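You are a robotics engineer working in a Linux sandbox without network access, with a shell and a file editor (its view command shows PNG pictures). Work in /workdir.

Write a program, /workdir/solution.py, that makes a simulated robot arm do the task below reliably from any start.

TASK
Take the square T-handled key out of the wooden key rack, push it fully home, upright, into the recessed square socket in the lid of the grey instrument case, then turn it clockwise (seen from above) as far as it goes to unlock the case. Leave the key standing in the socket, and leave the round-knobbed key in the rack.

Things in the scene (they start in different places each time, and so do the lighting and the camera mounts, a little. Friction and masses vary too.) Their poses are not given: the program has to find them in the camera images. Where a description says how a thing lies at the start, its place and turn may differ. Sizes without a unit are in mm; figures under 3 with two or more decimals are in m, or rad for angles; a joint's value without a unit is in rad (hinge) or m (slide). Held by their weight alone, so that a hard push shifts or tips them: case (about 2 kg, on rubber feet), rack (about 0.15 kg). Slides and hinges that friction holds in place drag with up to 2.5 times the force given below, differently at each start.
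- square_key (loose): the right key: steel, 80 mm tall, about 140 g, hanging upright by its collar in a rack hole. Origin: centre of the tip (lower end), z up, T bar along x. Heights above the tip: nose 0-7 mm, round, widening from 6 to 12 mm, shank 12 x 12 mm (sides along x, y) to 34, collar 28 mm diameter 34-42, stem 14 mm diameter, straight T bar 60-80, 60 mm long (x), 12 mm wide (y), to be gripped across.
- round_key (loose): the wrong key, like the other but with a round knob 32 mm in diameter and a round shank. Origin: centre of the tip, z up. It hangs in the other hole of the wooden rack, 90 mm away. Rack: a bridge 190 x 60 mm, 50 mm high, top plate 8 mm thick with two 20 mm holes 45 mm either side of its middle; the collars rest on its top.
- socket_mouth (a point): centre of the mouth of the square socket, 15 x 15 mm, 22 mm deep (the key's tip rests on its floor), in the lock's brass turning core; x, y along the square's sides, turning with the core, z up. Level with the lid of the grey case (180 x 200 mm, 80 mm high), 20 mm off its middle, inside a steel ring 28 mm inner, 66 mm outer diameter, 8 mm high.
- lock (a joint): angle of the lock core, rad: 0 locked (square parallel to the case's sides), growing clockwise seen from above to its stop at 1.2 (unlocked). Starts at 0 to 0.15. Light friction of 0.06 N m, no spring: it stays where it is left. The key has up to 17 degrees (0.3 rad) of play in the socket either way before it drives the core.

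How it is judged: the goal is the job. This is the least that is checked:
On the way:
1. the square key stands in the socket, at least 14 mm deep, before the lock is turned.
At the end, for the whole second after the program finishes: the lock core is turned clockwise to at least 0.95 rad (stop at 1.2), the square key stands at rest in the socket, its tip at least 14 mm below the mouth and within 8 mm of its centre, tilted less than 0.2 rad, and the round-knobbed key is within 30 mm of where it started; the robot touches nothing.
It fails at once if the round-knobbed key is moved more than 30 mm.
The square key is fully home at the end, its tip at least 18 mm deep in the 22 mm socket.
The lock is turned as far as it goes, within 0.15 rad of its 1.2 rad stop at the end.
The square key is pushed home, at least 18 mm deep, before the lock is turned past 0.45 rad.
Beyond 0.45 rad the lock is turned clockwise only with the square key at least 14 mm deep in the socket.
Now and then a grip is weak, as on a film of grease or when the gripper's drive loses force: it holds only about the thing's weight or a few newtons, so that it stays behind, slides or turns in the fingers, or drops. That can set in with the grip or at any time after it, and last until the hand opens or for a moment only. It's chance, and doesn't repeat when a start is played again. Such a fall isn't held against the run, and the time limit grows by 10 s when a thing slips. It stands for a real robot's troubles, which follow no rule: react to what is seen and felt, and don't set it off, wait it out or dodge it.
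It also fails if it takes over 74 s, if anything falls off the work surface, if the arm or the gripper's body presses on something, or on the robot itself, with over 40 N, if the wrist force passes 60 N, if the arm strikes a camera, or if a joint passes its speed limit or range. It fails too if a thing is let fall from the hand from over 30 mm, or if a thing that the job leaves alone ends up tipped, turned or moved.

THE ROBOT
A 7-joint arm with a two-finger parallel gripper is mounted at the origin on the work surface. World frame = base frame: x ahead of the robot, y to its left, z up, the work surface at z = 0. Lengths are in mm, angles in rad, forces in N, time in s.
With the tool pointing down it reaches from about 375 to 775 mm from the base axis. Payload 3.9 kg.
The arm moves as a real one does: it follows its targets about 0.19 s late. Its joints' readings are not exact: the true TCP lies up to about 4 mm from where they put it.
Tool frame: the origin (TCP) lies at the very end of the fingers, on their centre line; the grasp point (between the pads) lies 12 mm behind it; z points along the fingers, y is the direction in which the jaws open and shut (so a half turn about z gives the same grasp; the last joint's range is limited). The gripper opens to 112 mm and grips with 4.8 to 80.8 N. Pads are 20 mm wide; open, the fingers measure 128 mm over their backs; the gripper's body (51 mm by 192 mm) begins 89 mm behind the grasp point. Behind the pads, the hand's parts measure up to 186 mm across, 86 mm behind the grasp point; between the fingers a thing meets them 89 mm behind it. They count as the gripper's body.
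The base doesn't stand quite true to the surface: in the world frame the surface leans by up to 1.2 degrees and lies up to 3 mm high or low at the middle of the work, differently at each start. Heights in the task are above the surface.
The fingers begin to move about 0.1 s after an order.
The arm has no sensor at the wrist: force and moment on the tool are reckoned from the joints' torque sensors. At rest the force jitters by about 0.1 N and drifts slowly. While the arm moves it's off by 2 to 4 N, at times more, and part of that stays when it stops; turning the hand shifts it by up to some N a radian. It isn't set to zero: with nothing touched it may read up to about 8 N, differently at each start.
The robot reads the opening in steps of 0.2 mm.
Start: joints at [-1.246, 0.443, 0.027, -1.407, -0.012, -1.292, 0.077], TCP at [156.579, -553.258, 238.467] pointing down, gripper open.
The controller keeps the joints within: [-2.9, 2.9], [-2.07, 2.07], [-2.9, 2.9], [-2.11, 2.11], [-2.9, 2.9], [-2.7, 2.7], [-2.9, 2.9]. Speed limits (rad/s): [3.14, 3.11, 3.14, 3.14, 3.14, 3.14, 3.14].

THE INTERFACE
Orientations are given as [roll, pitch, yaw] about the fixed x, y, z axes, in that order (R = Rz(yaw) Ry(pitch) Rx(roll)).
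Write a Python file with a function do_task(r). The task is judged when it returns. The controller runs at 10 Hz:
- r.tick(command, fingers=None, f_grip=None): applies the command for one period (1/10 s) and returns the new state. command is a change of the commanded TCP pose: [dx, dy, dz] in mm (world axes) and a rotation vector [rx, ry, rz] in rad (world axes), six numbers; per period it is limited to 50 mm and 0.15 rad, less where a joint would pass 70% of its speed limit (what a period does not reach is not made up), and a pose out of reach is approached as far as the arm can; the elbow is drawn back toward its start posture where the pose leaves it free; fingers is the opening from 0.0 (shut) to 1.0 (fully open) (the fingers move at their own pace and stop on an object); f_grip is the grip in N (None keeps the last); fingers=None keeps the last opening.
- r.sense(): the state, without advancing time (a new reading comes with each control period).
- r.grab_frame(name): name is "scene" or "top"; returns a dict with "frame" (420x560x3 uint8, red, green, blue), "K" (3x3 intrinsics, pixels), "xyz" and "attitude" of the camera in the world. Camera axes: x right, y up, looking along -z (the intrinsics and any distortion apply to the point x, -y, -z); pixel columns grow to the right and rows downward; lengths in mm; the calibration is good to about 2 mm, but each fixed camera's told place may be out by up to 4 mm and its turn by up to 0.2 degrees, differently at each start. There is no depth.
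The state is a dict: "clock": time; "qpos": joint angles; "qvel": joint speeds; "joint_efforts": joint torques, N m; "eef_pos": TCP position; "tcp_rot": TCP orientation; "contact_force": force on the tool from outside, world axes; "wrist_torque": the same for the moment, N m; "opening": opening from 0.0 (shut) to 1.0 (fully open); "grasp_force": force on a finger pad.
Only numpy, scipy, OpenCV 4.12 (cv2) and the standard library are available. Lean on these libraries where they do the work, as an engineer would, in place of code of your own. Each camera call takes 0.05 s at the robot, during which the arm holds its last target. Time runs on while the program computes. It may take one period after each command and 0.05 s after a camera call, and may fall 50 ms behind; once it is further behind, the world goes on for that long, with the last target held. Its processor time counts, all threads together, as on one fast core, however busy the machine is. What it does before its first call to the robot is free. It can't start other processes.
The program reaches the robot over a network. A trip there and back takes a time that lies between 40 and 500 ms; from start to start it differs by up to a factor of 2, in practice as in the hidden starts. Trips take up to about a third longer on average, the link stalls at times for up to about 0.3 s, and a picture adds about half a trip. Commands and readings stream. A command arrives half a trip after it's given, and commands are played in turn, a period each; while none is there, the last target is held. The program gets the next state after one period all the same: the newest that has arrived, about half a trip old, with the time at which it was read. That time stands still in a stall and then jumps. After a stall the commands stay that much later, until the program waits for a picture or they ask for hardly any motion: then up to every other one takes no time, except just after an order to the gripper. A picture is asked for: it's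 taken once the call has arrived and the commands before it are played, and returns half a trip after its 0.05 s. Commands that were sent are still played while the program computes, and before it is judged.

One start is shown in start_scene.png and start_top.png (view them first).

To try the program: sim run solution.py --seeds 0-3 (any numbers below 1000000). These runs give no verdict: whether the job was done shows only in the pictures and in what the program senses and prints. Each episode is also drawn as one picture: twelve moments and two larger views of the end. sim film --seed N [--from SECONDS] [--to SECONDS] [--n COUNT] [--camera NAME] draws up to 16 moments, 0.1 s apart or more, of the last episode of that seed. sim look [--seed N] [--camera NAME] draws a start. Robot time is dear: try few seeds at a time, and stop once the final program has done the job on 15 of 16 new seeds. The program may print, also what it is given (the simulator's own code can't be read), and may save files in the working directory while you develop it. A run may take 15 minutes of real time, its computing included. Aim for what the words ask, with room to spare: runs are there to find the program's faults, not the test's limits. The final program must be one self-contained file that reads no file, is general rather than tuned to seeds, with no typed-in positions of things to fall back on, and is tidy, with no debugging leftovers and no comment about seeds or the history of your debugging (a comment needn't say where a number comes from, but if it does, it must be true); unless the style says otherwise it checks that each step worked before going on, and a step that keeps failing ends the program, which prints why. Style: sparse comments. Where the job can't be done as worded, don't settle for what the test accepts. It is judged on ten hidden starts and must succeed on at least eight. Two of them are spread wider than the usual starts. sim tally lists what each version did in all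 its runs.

View /workdir/start_scene.png

View /workdir/start_top.png

```bash
cd /workdir; ls -la; sim --help; sim run --help; sim look --help; sim film --help; python3 -c "import sys,numpy,scipy,cv2;print(sys.version,numpy.__version__,scipy.__version__)"; nproc
```

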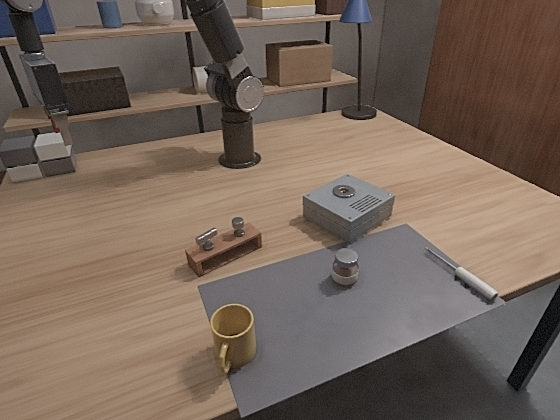

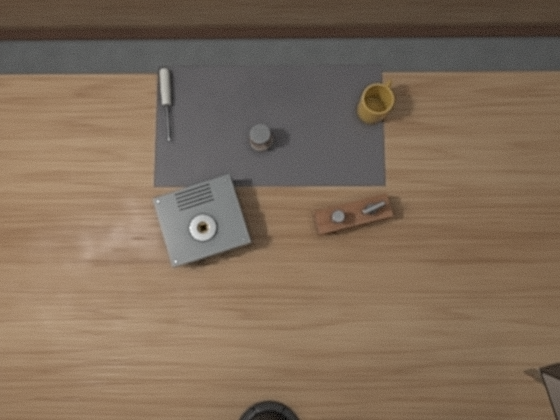

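```text
total 648
drwxr-xr-x  3 agent agent   4096 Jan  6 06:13 .
drwxr-xr-x 23 root  root    4096 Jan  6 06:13 ..
drwxr-xr-x  2 agent agent   4096 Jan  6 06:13 pics
-rw-r--r--  1 agent agent 336375 Jan  1  1970 start_scene.png
-rw-r--r--  1 agent agent 309739 Jan  1  1970 start_top.png
usage: sim [-h] {run,look,film,tally} ...

positional arguments:
  {run,look,film,tally}

options:
  -h, --help            show this help message and exit
usage: sim run [-h] [--seeds SEEDS] [--film] program

positional arguments:
  program

options:
  -h, --help     show this help message and exit
  --seeds SEEDS
  --film
usage: sim look [-h] [--seed SEED] [--camera CAMERA]

options:
  -h, --help       show this help message and exit
  --seed SEED
  --camera CAMERA
usage: sim film [-h] [--seed SEED] [--from START] [--to STOP] [--n N]
                [--camera CAMERA]

options:
  -h, --help       show this help message and exit
  --seed SEED
  --from START
  --to STOP
  --n N
  --camera CAMERA
3.13.15 (main, Aug  5 2026, 12:25:43) [GCC 15.3.0] 2.3.5 1.16.1
4
```

```bash
cd /workdir; mkdir -p data; for s in 0 1 2; do sim look --seed $s --camera top; done; ls pics
cat > cap.py <<'E'
import numpy as np, pickle, time, os
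def do_task(r):
    s=r.sense(); print(s)
    d={'s':s}
    for n in ('top','scene'):
        d[n]=[r.grab_frame(n) for _ in range(4)]
        print({k:v for k,v in d[n][0].items() if k!='frame'}, r.sense()['clock'])
    k=len([f for f in os.listdir('/workdir/data') if f.startswith('cap')])
    pickle.dump(d,open('/workdir/data/cap_%d.pkl'%(time.time_ns()),'wb'))
E
sim run cap.py --seeds 0-1; ls data pics
```

```text
picture: /workdir/pics/look_1.png
picture: /workdir/pics/look_2.png
picture: /workdir/pics/look_3.png
look_1.png
look_2.png
look_3.png
seed 0: ran (3.48 s)
  peaks (forces smoothed over 0.04 s; joint_speed as a share of its limit): {'wrist_N': 0.02, 'joint_speed': 0.0}
  printed:
    {'clock': 0.0, 'qpos': array([-1.24611357,  0.44350595,  0.02752089, -1.40802077, -0.01209922,
           -1.29165404,  0.07703583]), 'qvel': array([-0.00331667, -0.00143802, -0.00252126, -0.00010419,  0.00151988,
            0.00507503,  0.00079715]), 'joint_efforts': array([ -1.50417548, -41.96518328,  -2.70153426,  14.31733414,
            -1.39624119,   0.3019635 ,   0.09226876]), 'eef_pos': array([ 156.5444216 , -552.88620349,  237.84164866]), 'tcp_rot': array([-3.14152044e+00,  1.43103181e-03, -1.29493934e+00]), 'contact_force': array([ 1.84273916,  1.50369579, -2.38868166]), 'wrist_torque': array([ 0.25541609, -0.2013461 ,  0.06956656]), 'grasp_force': 0.0, 'opening': 1.0000089206066012}
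    {'K': array([[460.80542762,   0.        , 282.24099481],
           [  0.        , 460.80542762, 202.02337826],
           [  0.        ,   0.        ,   1.        ]]), 'xyz': array([ 420.69791397,  -54.7320493 , 1217.76247632]), 'attitude': array([ 0.12793045,  0.00899378, -1.57670853])} 0.9833
    {'K': array([[367.00919048,   0.        , 281.14608638],
           [  0.        , 367.00919048, 212.68049544],
           [  0.        ,   0.        ,   1.        ]]), 'xyz': array([1300.66244985, -369.11701409,  645.38042114]), 'attitude': array([ 0.96589851, -0.01350212,  1.15364201])} 2.1
seed 1: ran (2.86 s)
  peaks (forces smoothed over 0.04 s; joint_speed as a share of its limit): {'wrist_N': 0.02, 'joint_speed': 0.0}
  printed:
    {'clock': 0.0, 'qpos': array([-1.24611423,  0.44353155,  0.02747418, -1.40804269, -0.01210028,
           -1.2915894 ,  0.07699057]), 'qvel': array([-2.83808094e-03, -6.60213852e-05,  3.58940138e-03,  1.89938160e-03,
            2.03217561e-03,  4.06303210e-03,  1.02134732e-03]), 'joint_efforts': array([ 1.16259449e+00, -4.16319042e+01, -9.25962464e-01,  1.26146867e+01,
           -4.67888157e-01, -3.69120791e-01, -2.63066852e-03]), 'eef_pos': array([ 156.5228107 , -552.90114905,  237.82091983]), 'tcp_rot': array([-3.14153931e+00,  1.41295661e-03, -1.29493643e+00]), 'contact_force': array([-0.3391367 , -2.88661806, -0.65515998]), 'wrist_torque': array([-0.01662268, -0.00037886, -0.01906508]), 'grasp_force': 0.0, 'opening': 1.0000089206066012}
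    {'K': array([[460.80542762,   0.        , 282.24099481],
           [  0.        , 460.80542762, 202.02337826],
           [  0.        ,   0.        ,   1.        ]]), 'xyz': array([ 425.7726386 ,  -29.99908233, 1240.10859428]), 'attitude': array([ 1.20714627e-01,  7.02926886e-04, -1.59090264e+00])} 0.7583
    {'K': array([[367.00919048,   0.        , 281.14608638],
           [  0.        , 367.00919048, 212.68049544],
           [  0.        ,   0.        ,   1.        ]]), 'xyz': array([1312.35636311, -383.24753849,  598.06957884]), 'attitude': array([1.01158578e+00, 6.52554358e-04, 1.12330421e+00])} 1.5167
2 run
data:
cap_1799216055763952891.pkl
cap_1799216056737957651.pkl

pics:
look_1.png
look_2.png
look_3.png
```

```bash
cd /workdir; for s in 3 4 5 6 7 8 9 10 11; do sim look --seed $s --camera top; done >/dev/null; for s in 0 1 2 3 4 5 6 7 8 9 10 11; do sim look --seed $s --camera scene; done > /dev/null; ls pics; python3 -c "
import cv2,numpy as np
for nm,o in(('top',1),('scene',13)):
    ims=[cv2.imread(f'pics/look_{i}.png') for i in range(o,o+12)]
    print(ims[0].shape)
    cv2.imwrite(nm+'_all.png',np.vstack([np.hstack(ims[i*3:i*3+3]) for i in range(4)]))
"
```

View /workdir/top_all.png

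View /workdir/scene_all.png

```text
look_1.png
look_10.png
look_11.png
look_12.png
look_13.png
look_14.png
look_15.png
look_16.png
look_17.png
look_18.png
look_19.png
look_2.png
look_20.png
look_21.png
look_22.png
look_23.png
look_24.png
look_3.png
look_4.png
look_5.png
look_6.png
look_7.png
look_8.png
look_9.png
(420, 560, 3)
(420, 560, 3)
```

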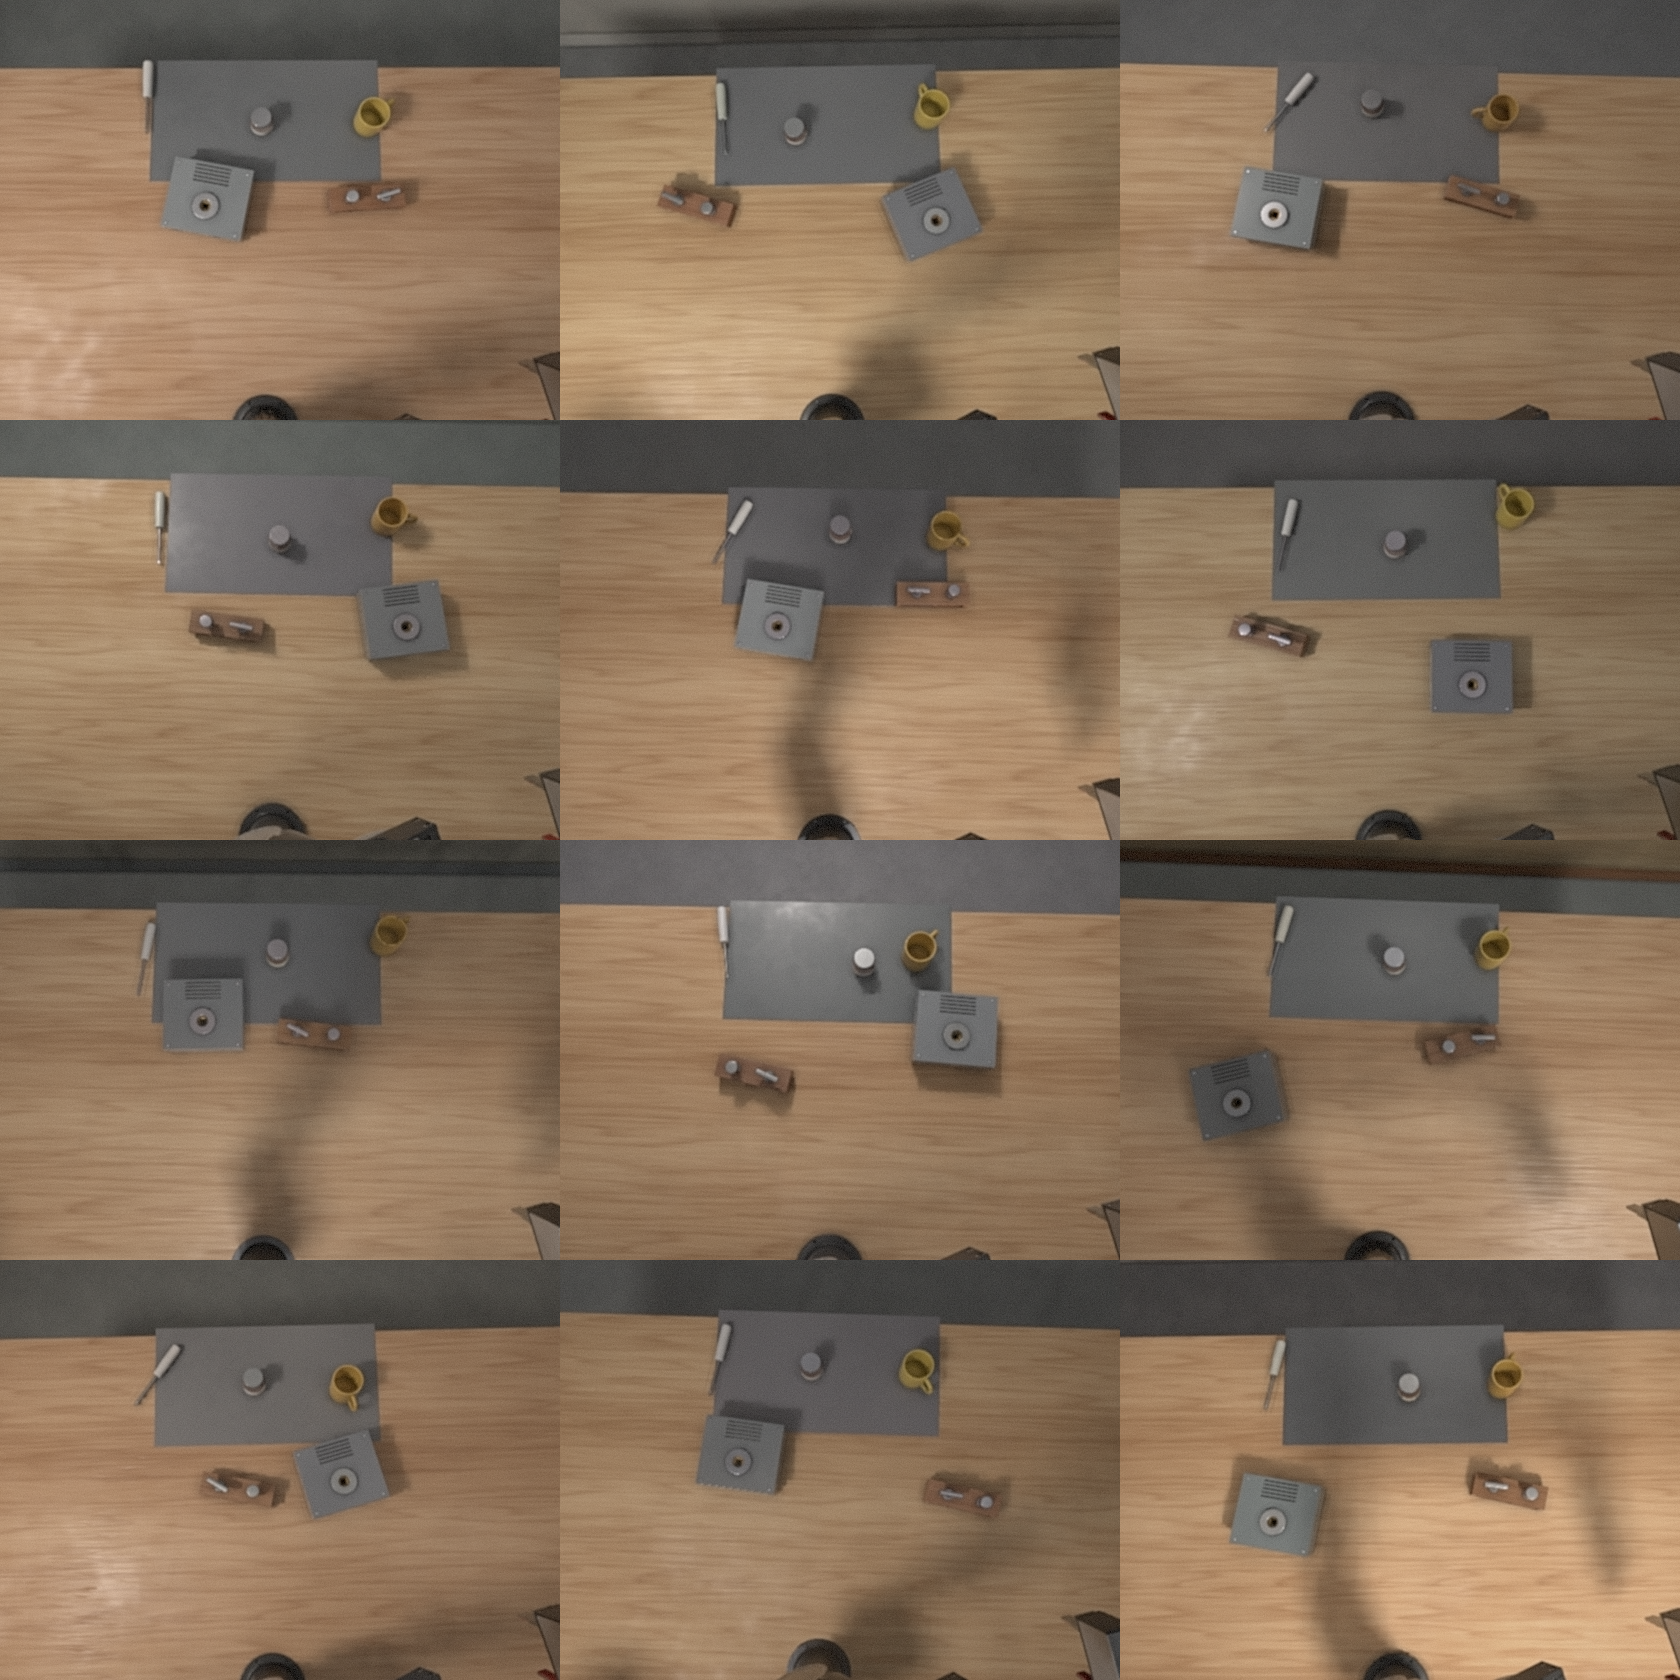

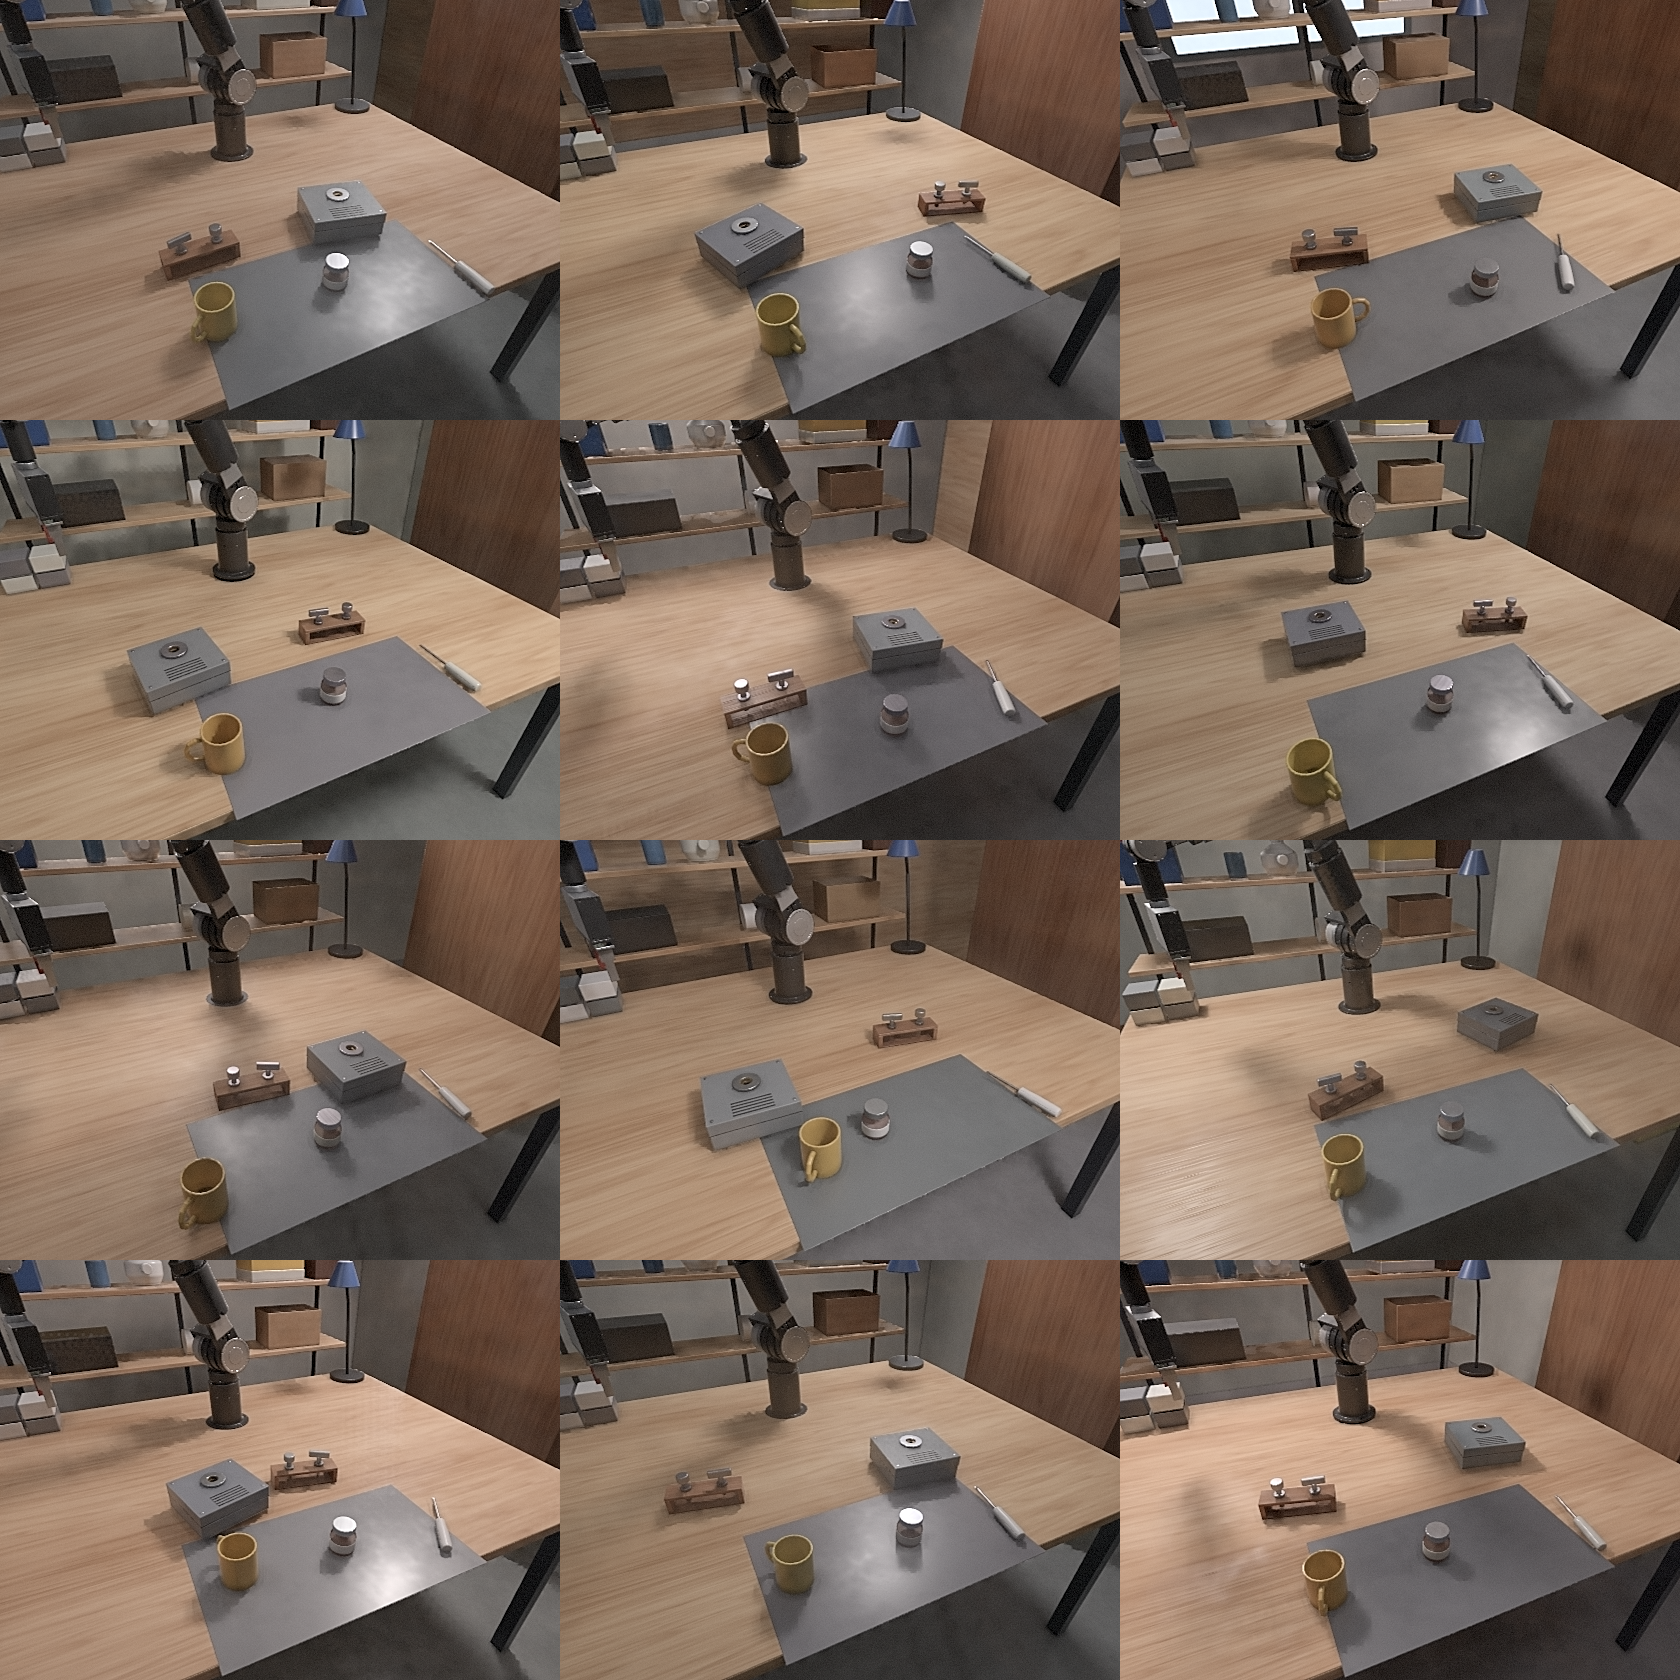

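```bash
cd /workdir; cat > z.py <<'E'
import cv2,numpy as np
case=[(205,205),(376,220),(154,214),(406,206),(217,206),(352,264),(202,181),(396,196),(117,262),(343,221),(178,201),(153,261)]
rack=[(366,196),(137,205),(362,196),(228,206),(372,174),(149,215),(314,194),(195,232),(341,204),(240,228),(402,237),(389,229)]
def crop(i,c,h,s):
    im=cv2.imread(f'pics/look_{i+1}.png'); return cv2.resize(im[c[1]-h:c[1]+h,c[0]-h:c[0]+h],None,fx=s,fy=s,interpolation=cv2.INTER_CUBIC)
for nm,L,h,s in(('case',case,56,4),('rack',rack,45,5)):
    ims=[crop(i,c,h,s) for i,c in enumerate(L)]
    cv2.imwrite(nm+'_z.png',np.vstack([np.hstack(ims[i*4:i*4+4]) for i in range(3)]))
E
python3 z.py
```

View /workdir/case_z.png

View /workdir/rack_z.png

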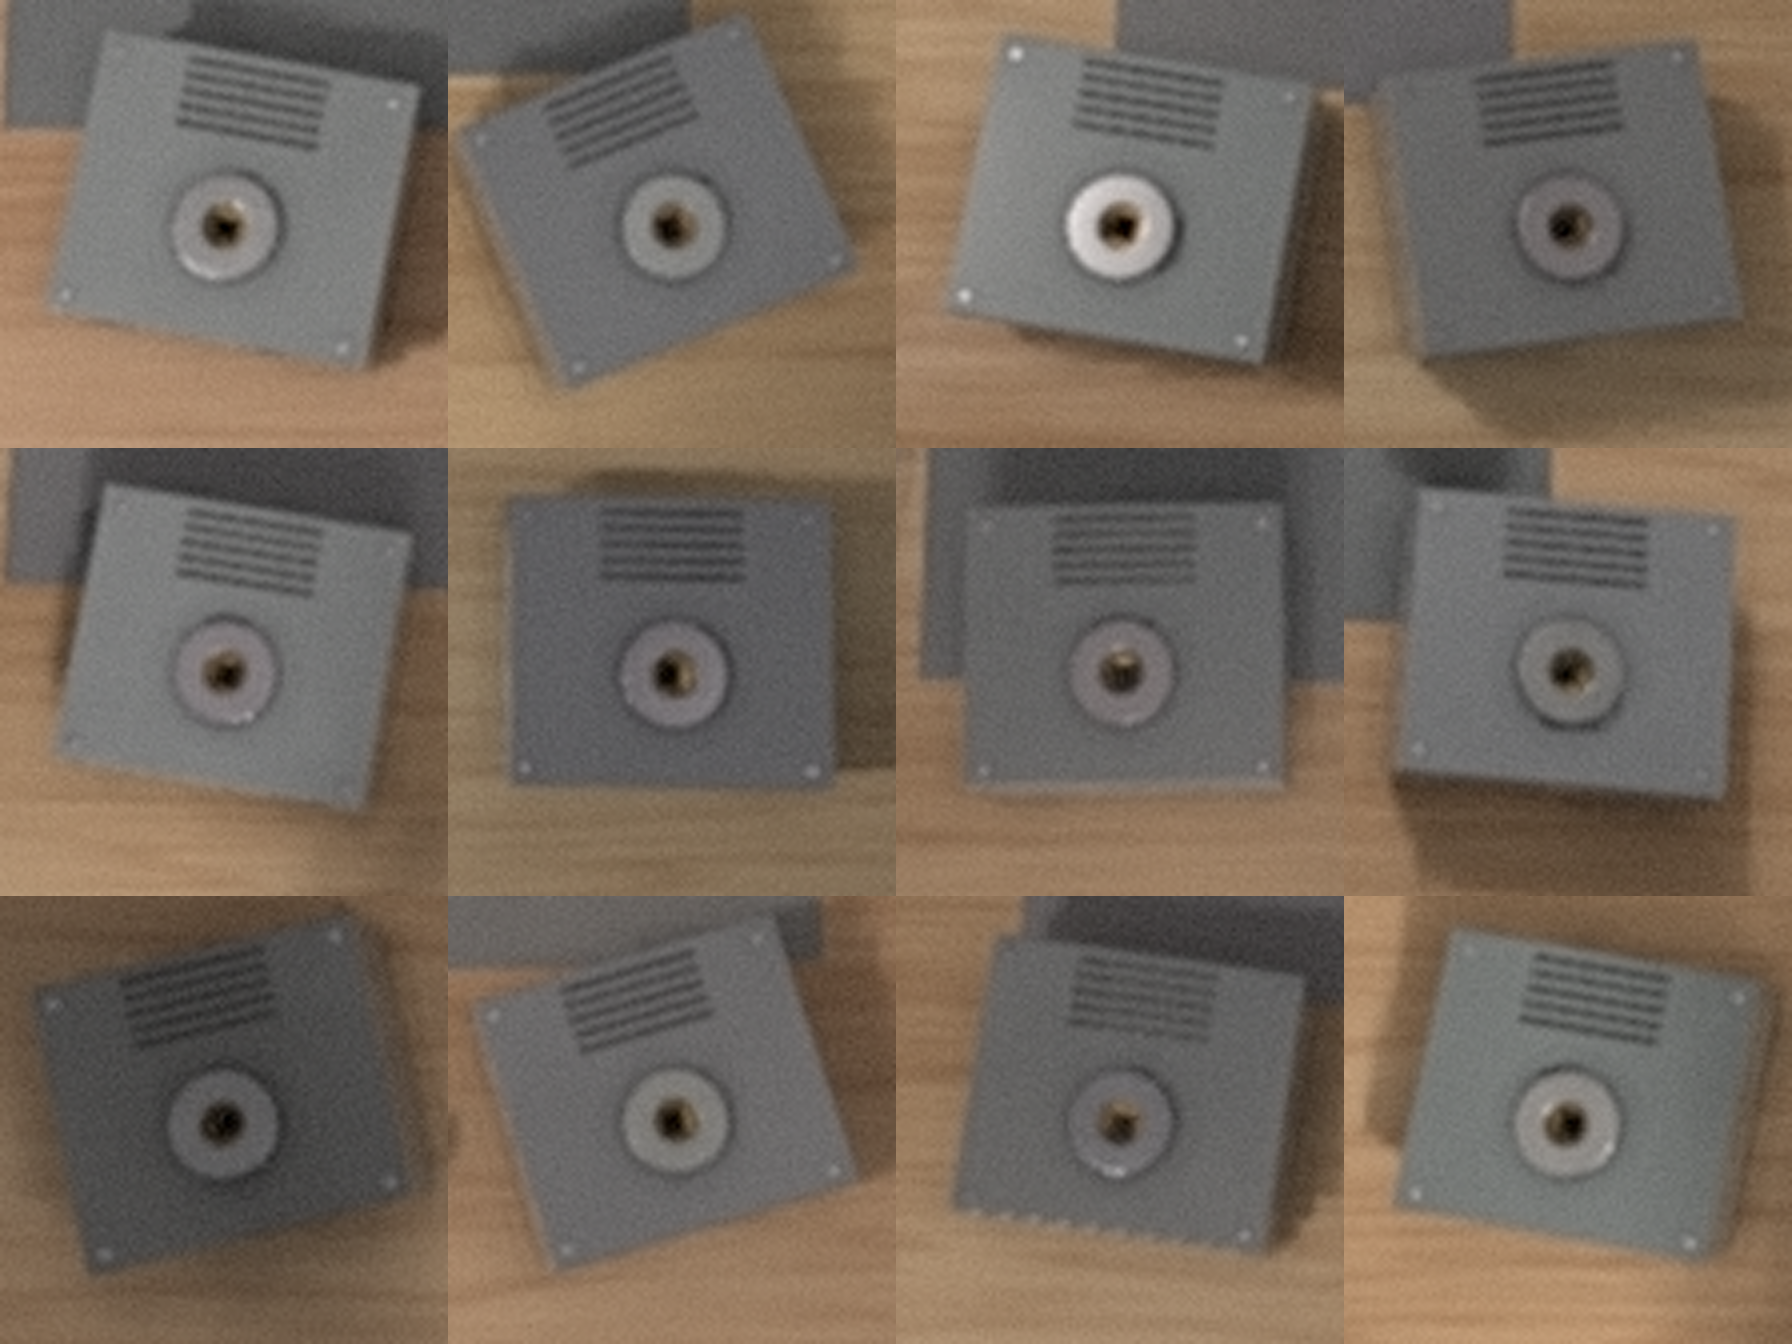

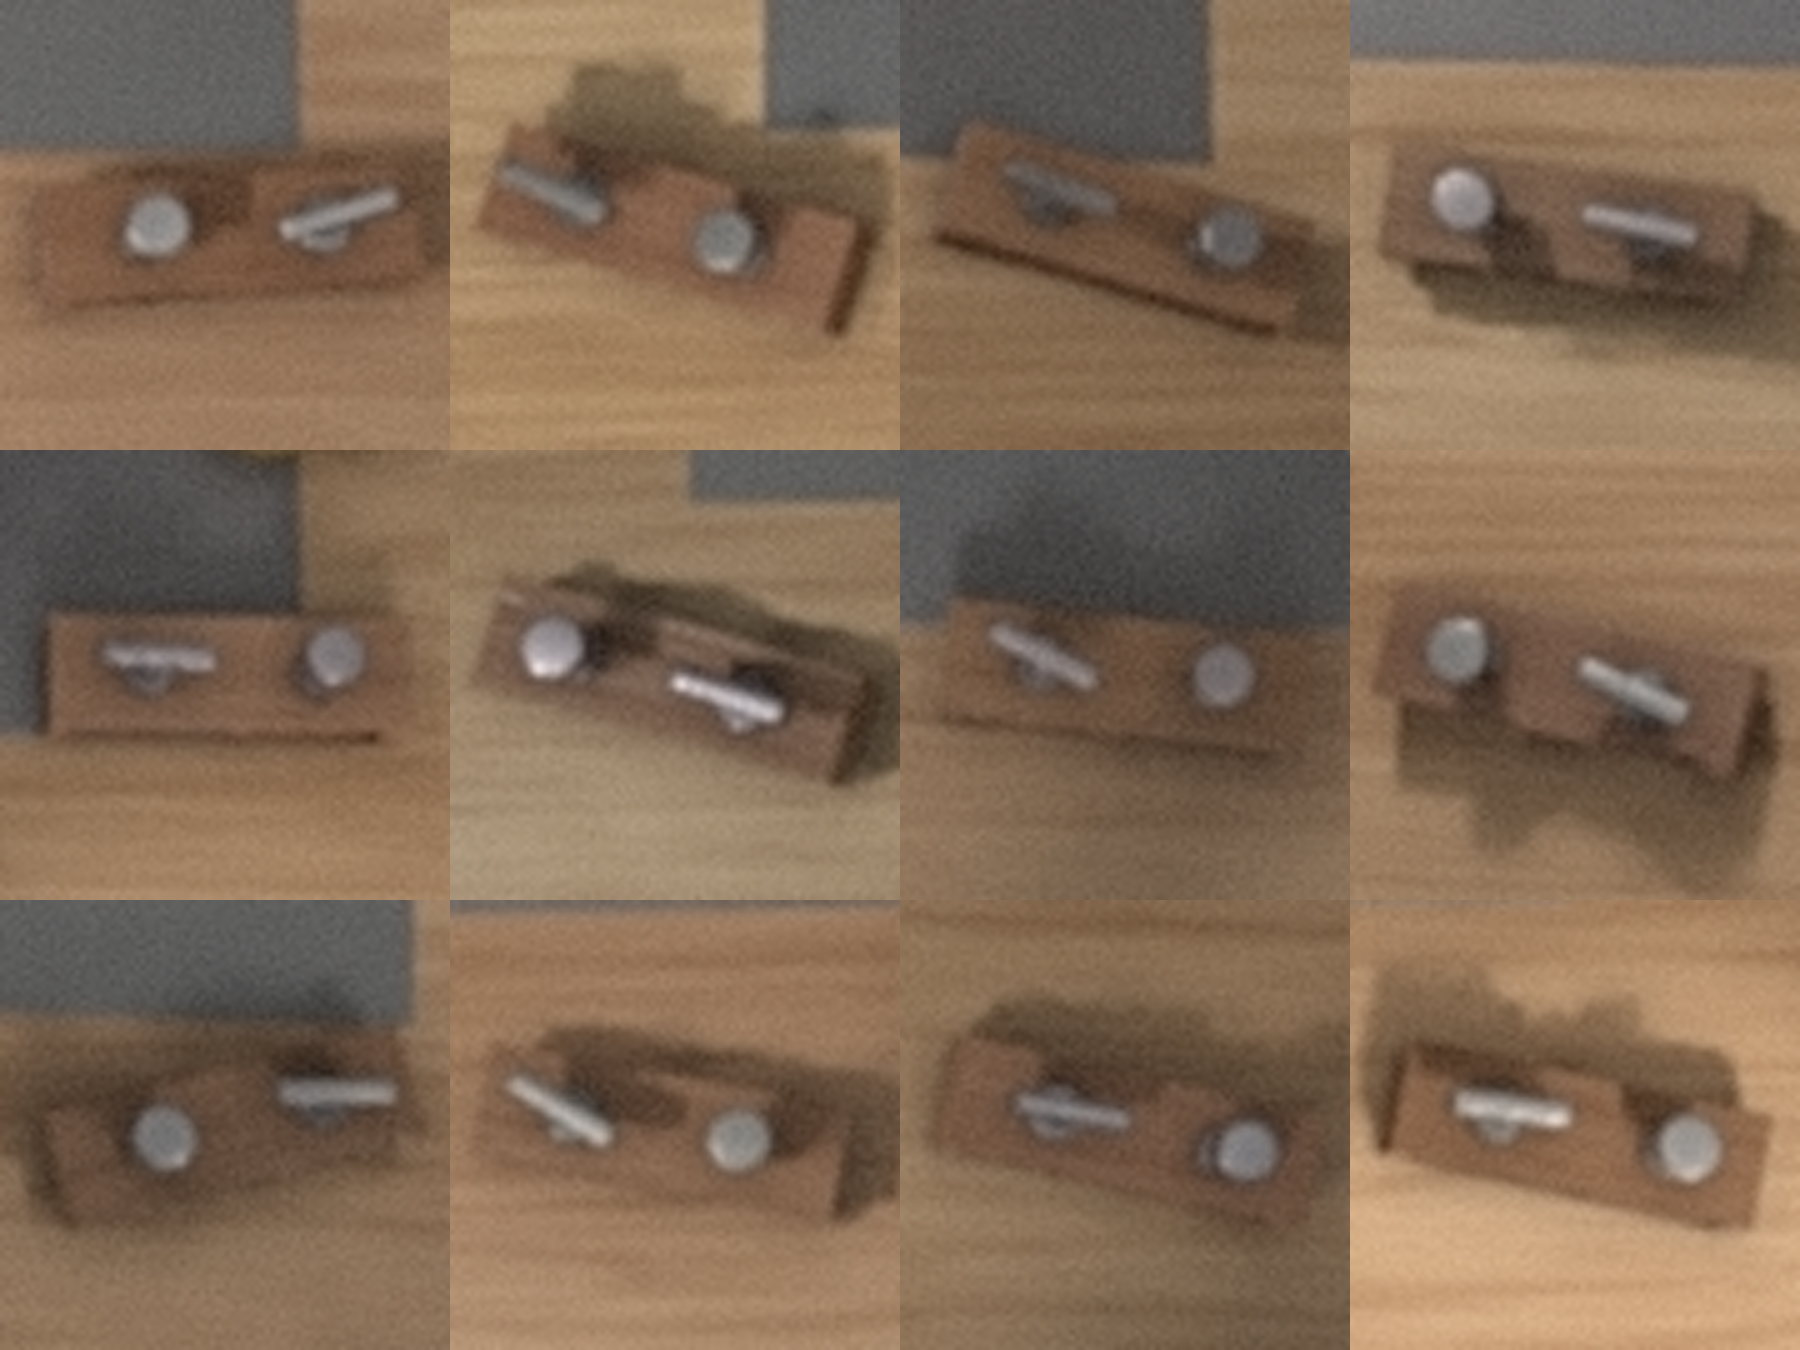

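```bash
cd /workdir; cat > z2.py <<'E'
import cv2,numpy as np
case=[(340,210),(190,240),(378,192),(178,246),(337,216),(203,212),(357,225),(192,260),(377,182),(218,235),(355,194),(365,181)]
rack=[(200,250),(391,198),(210,248),(331,202),(203,277),(374,195),(252,243),(345,188),(226,248),(303,210),(145,230),(178,236)]
def crop(i,c,h,s):
    im=cv2.imread(f'pics/look_{i+13}.png'); return cv2.resize(im[c[1]-h*4//5:c[1]+h*4//5,c[0]-h:c[0]+h],None,fx=s,fy=s,interpolation=cv2.INTER_CUBIC)
for nm,L,h,s in(('case',case,56,4),('rack',rack,45,5)):
    ims=[crop(i,c,h,s) for i,c in enumerate(L)]
    cv2.imwrite(nm+'_z.png',np.vstack([np.hstack(ims[i*4:i*4+4]) for i in range(3)]))
E
python3 z2.py
```

View /workdir/case_z.png

View /workdir/rack_z.png

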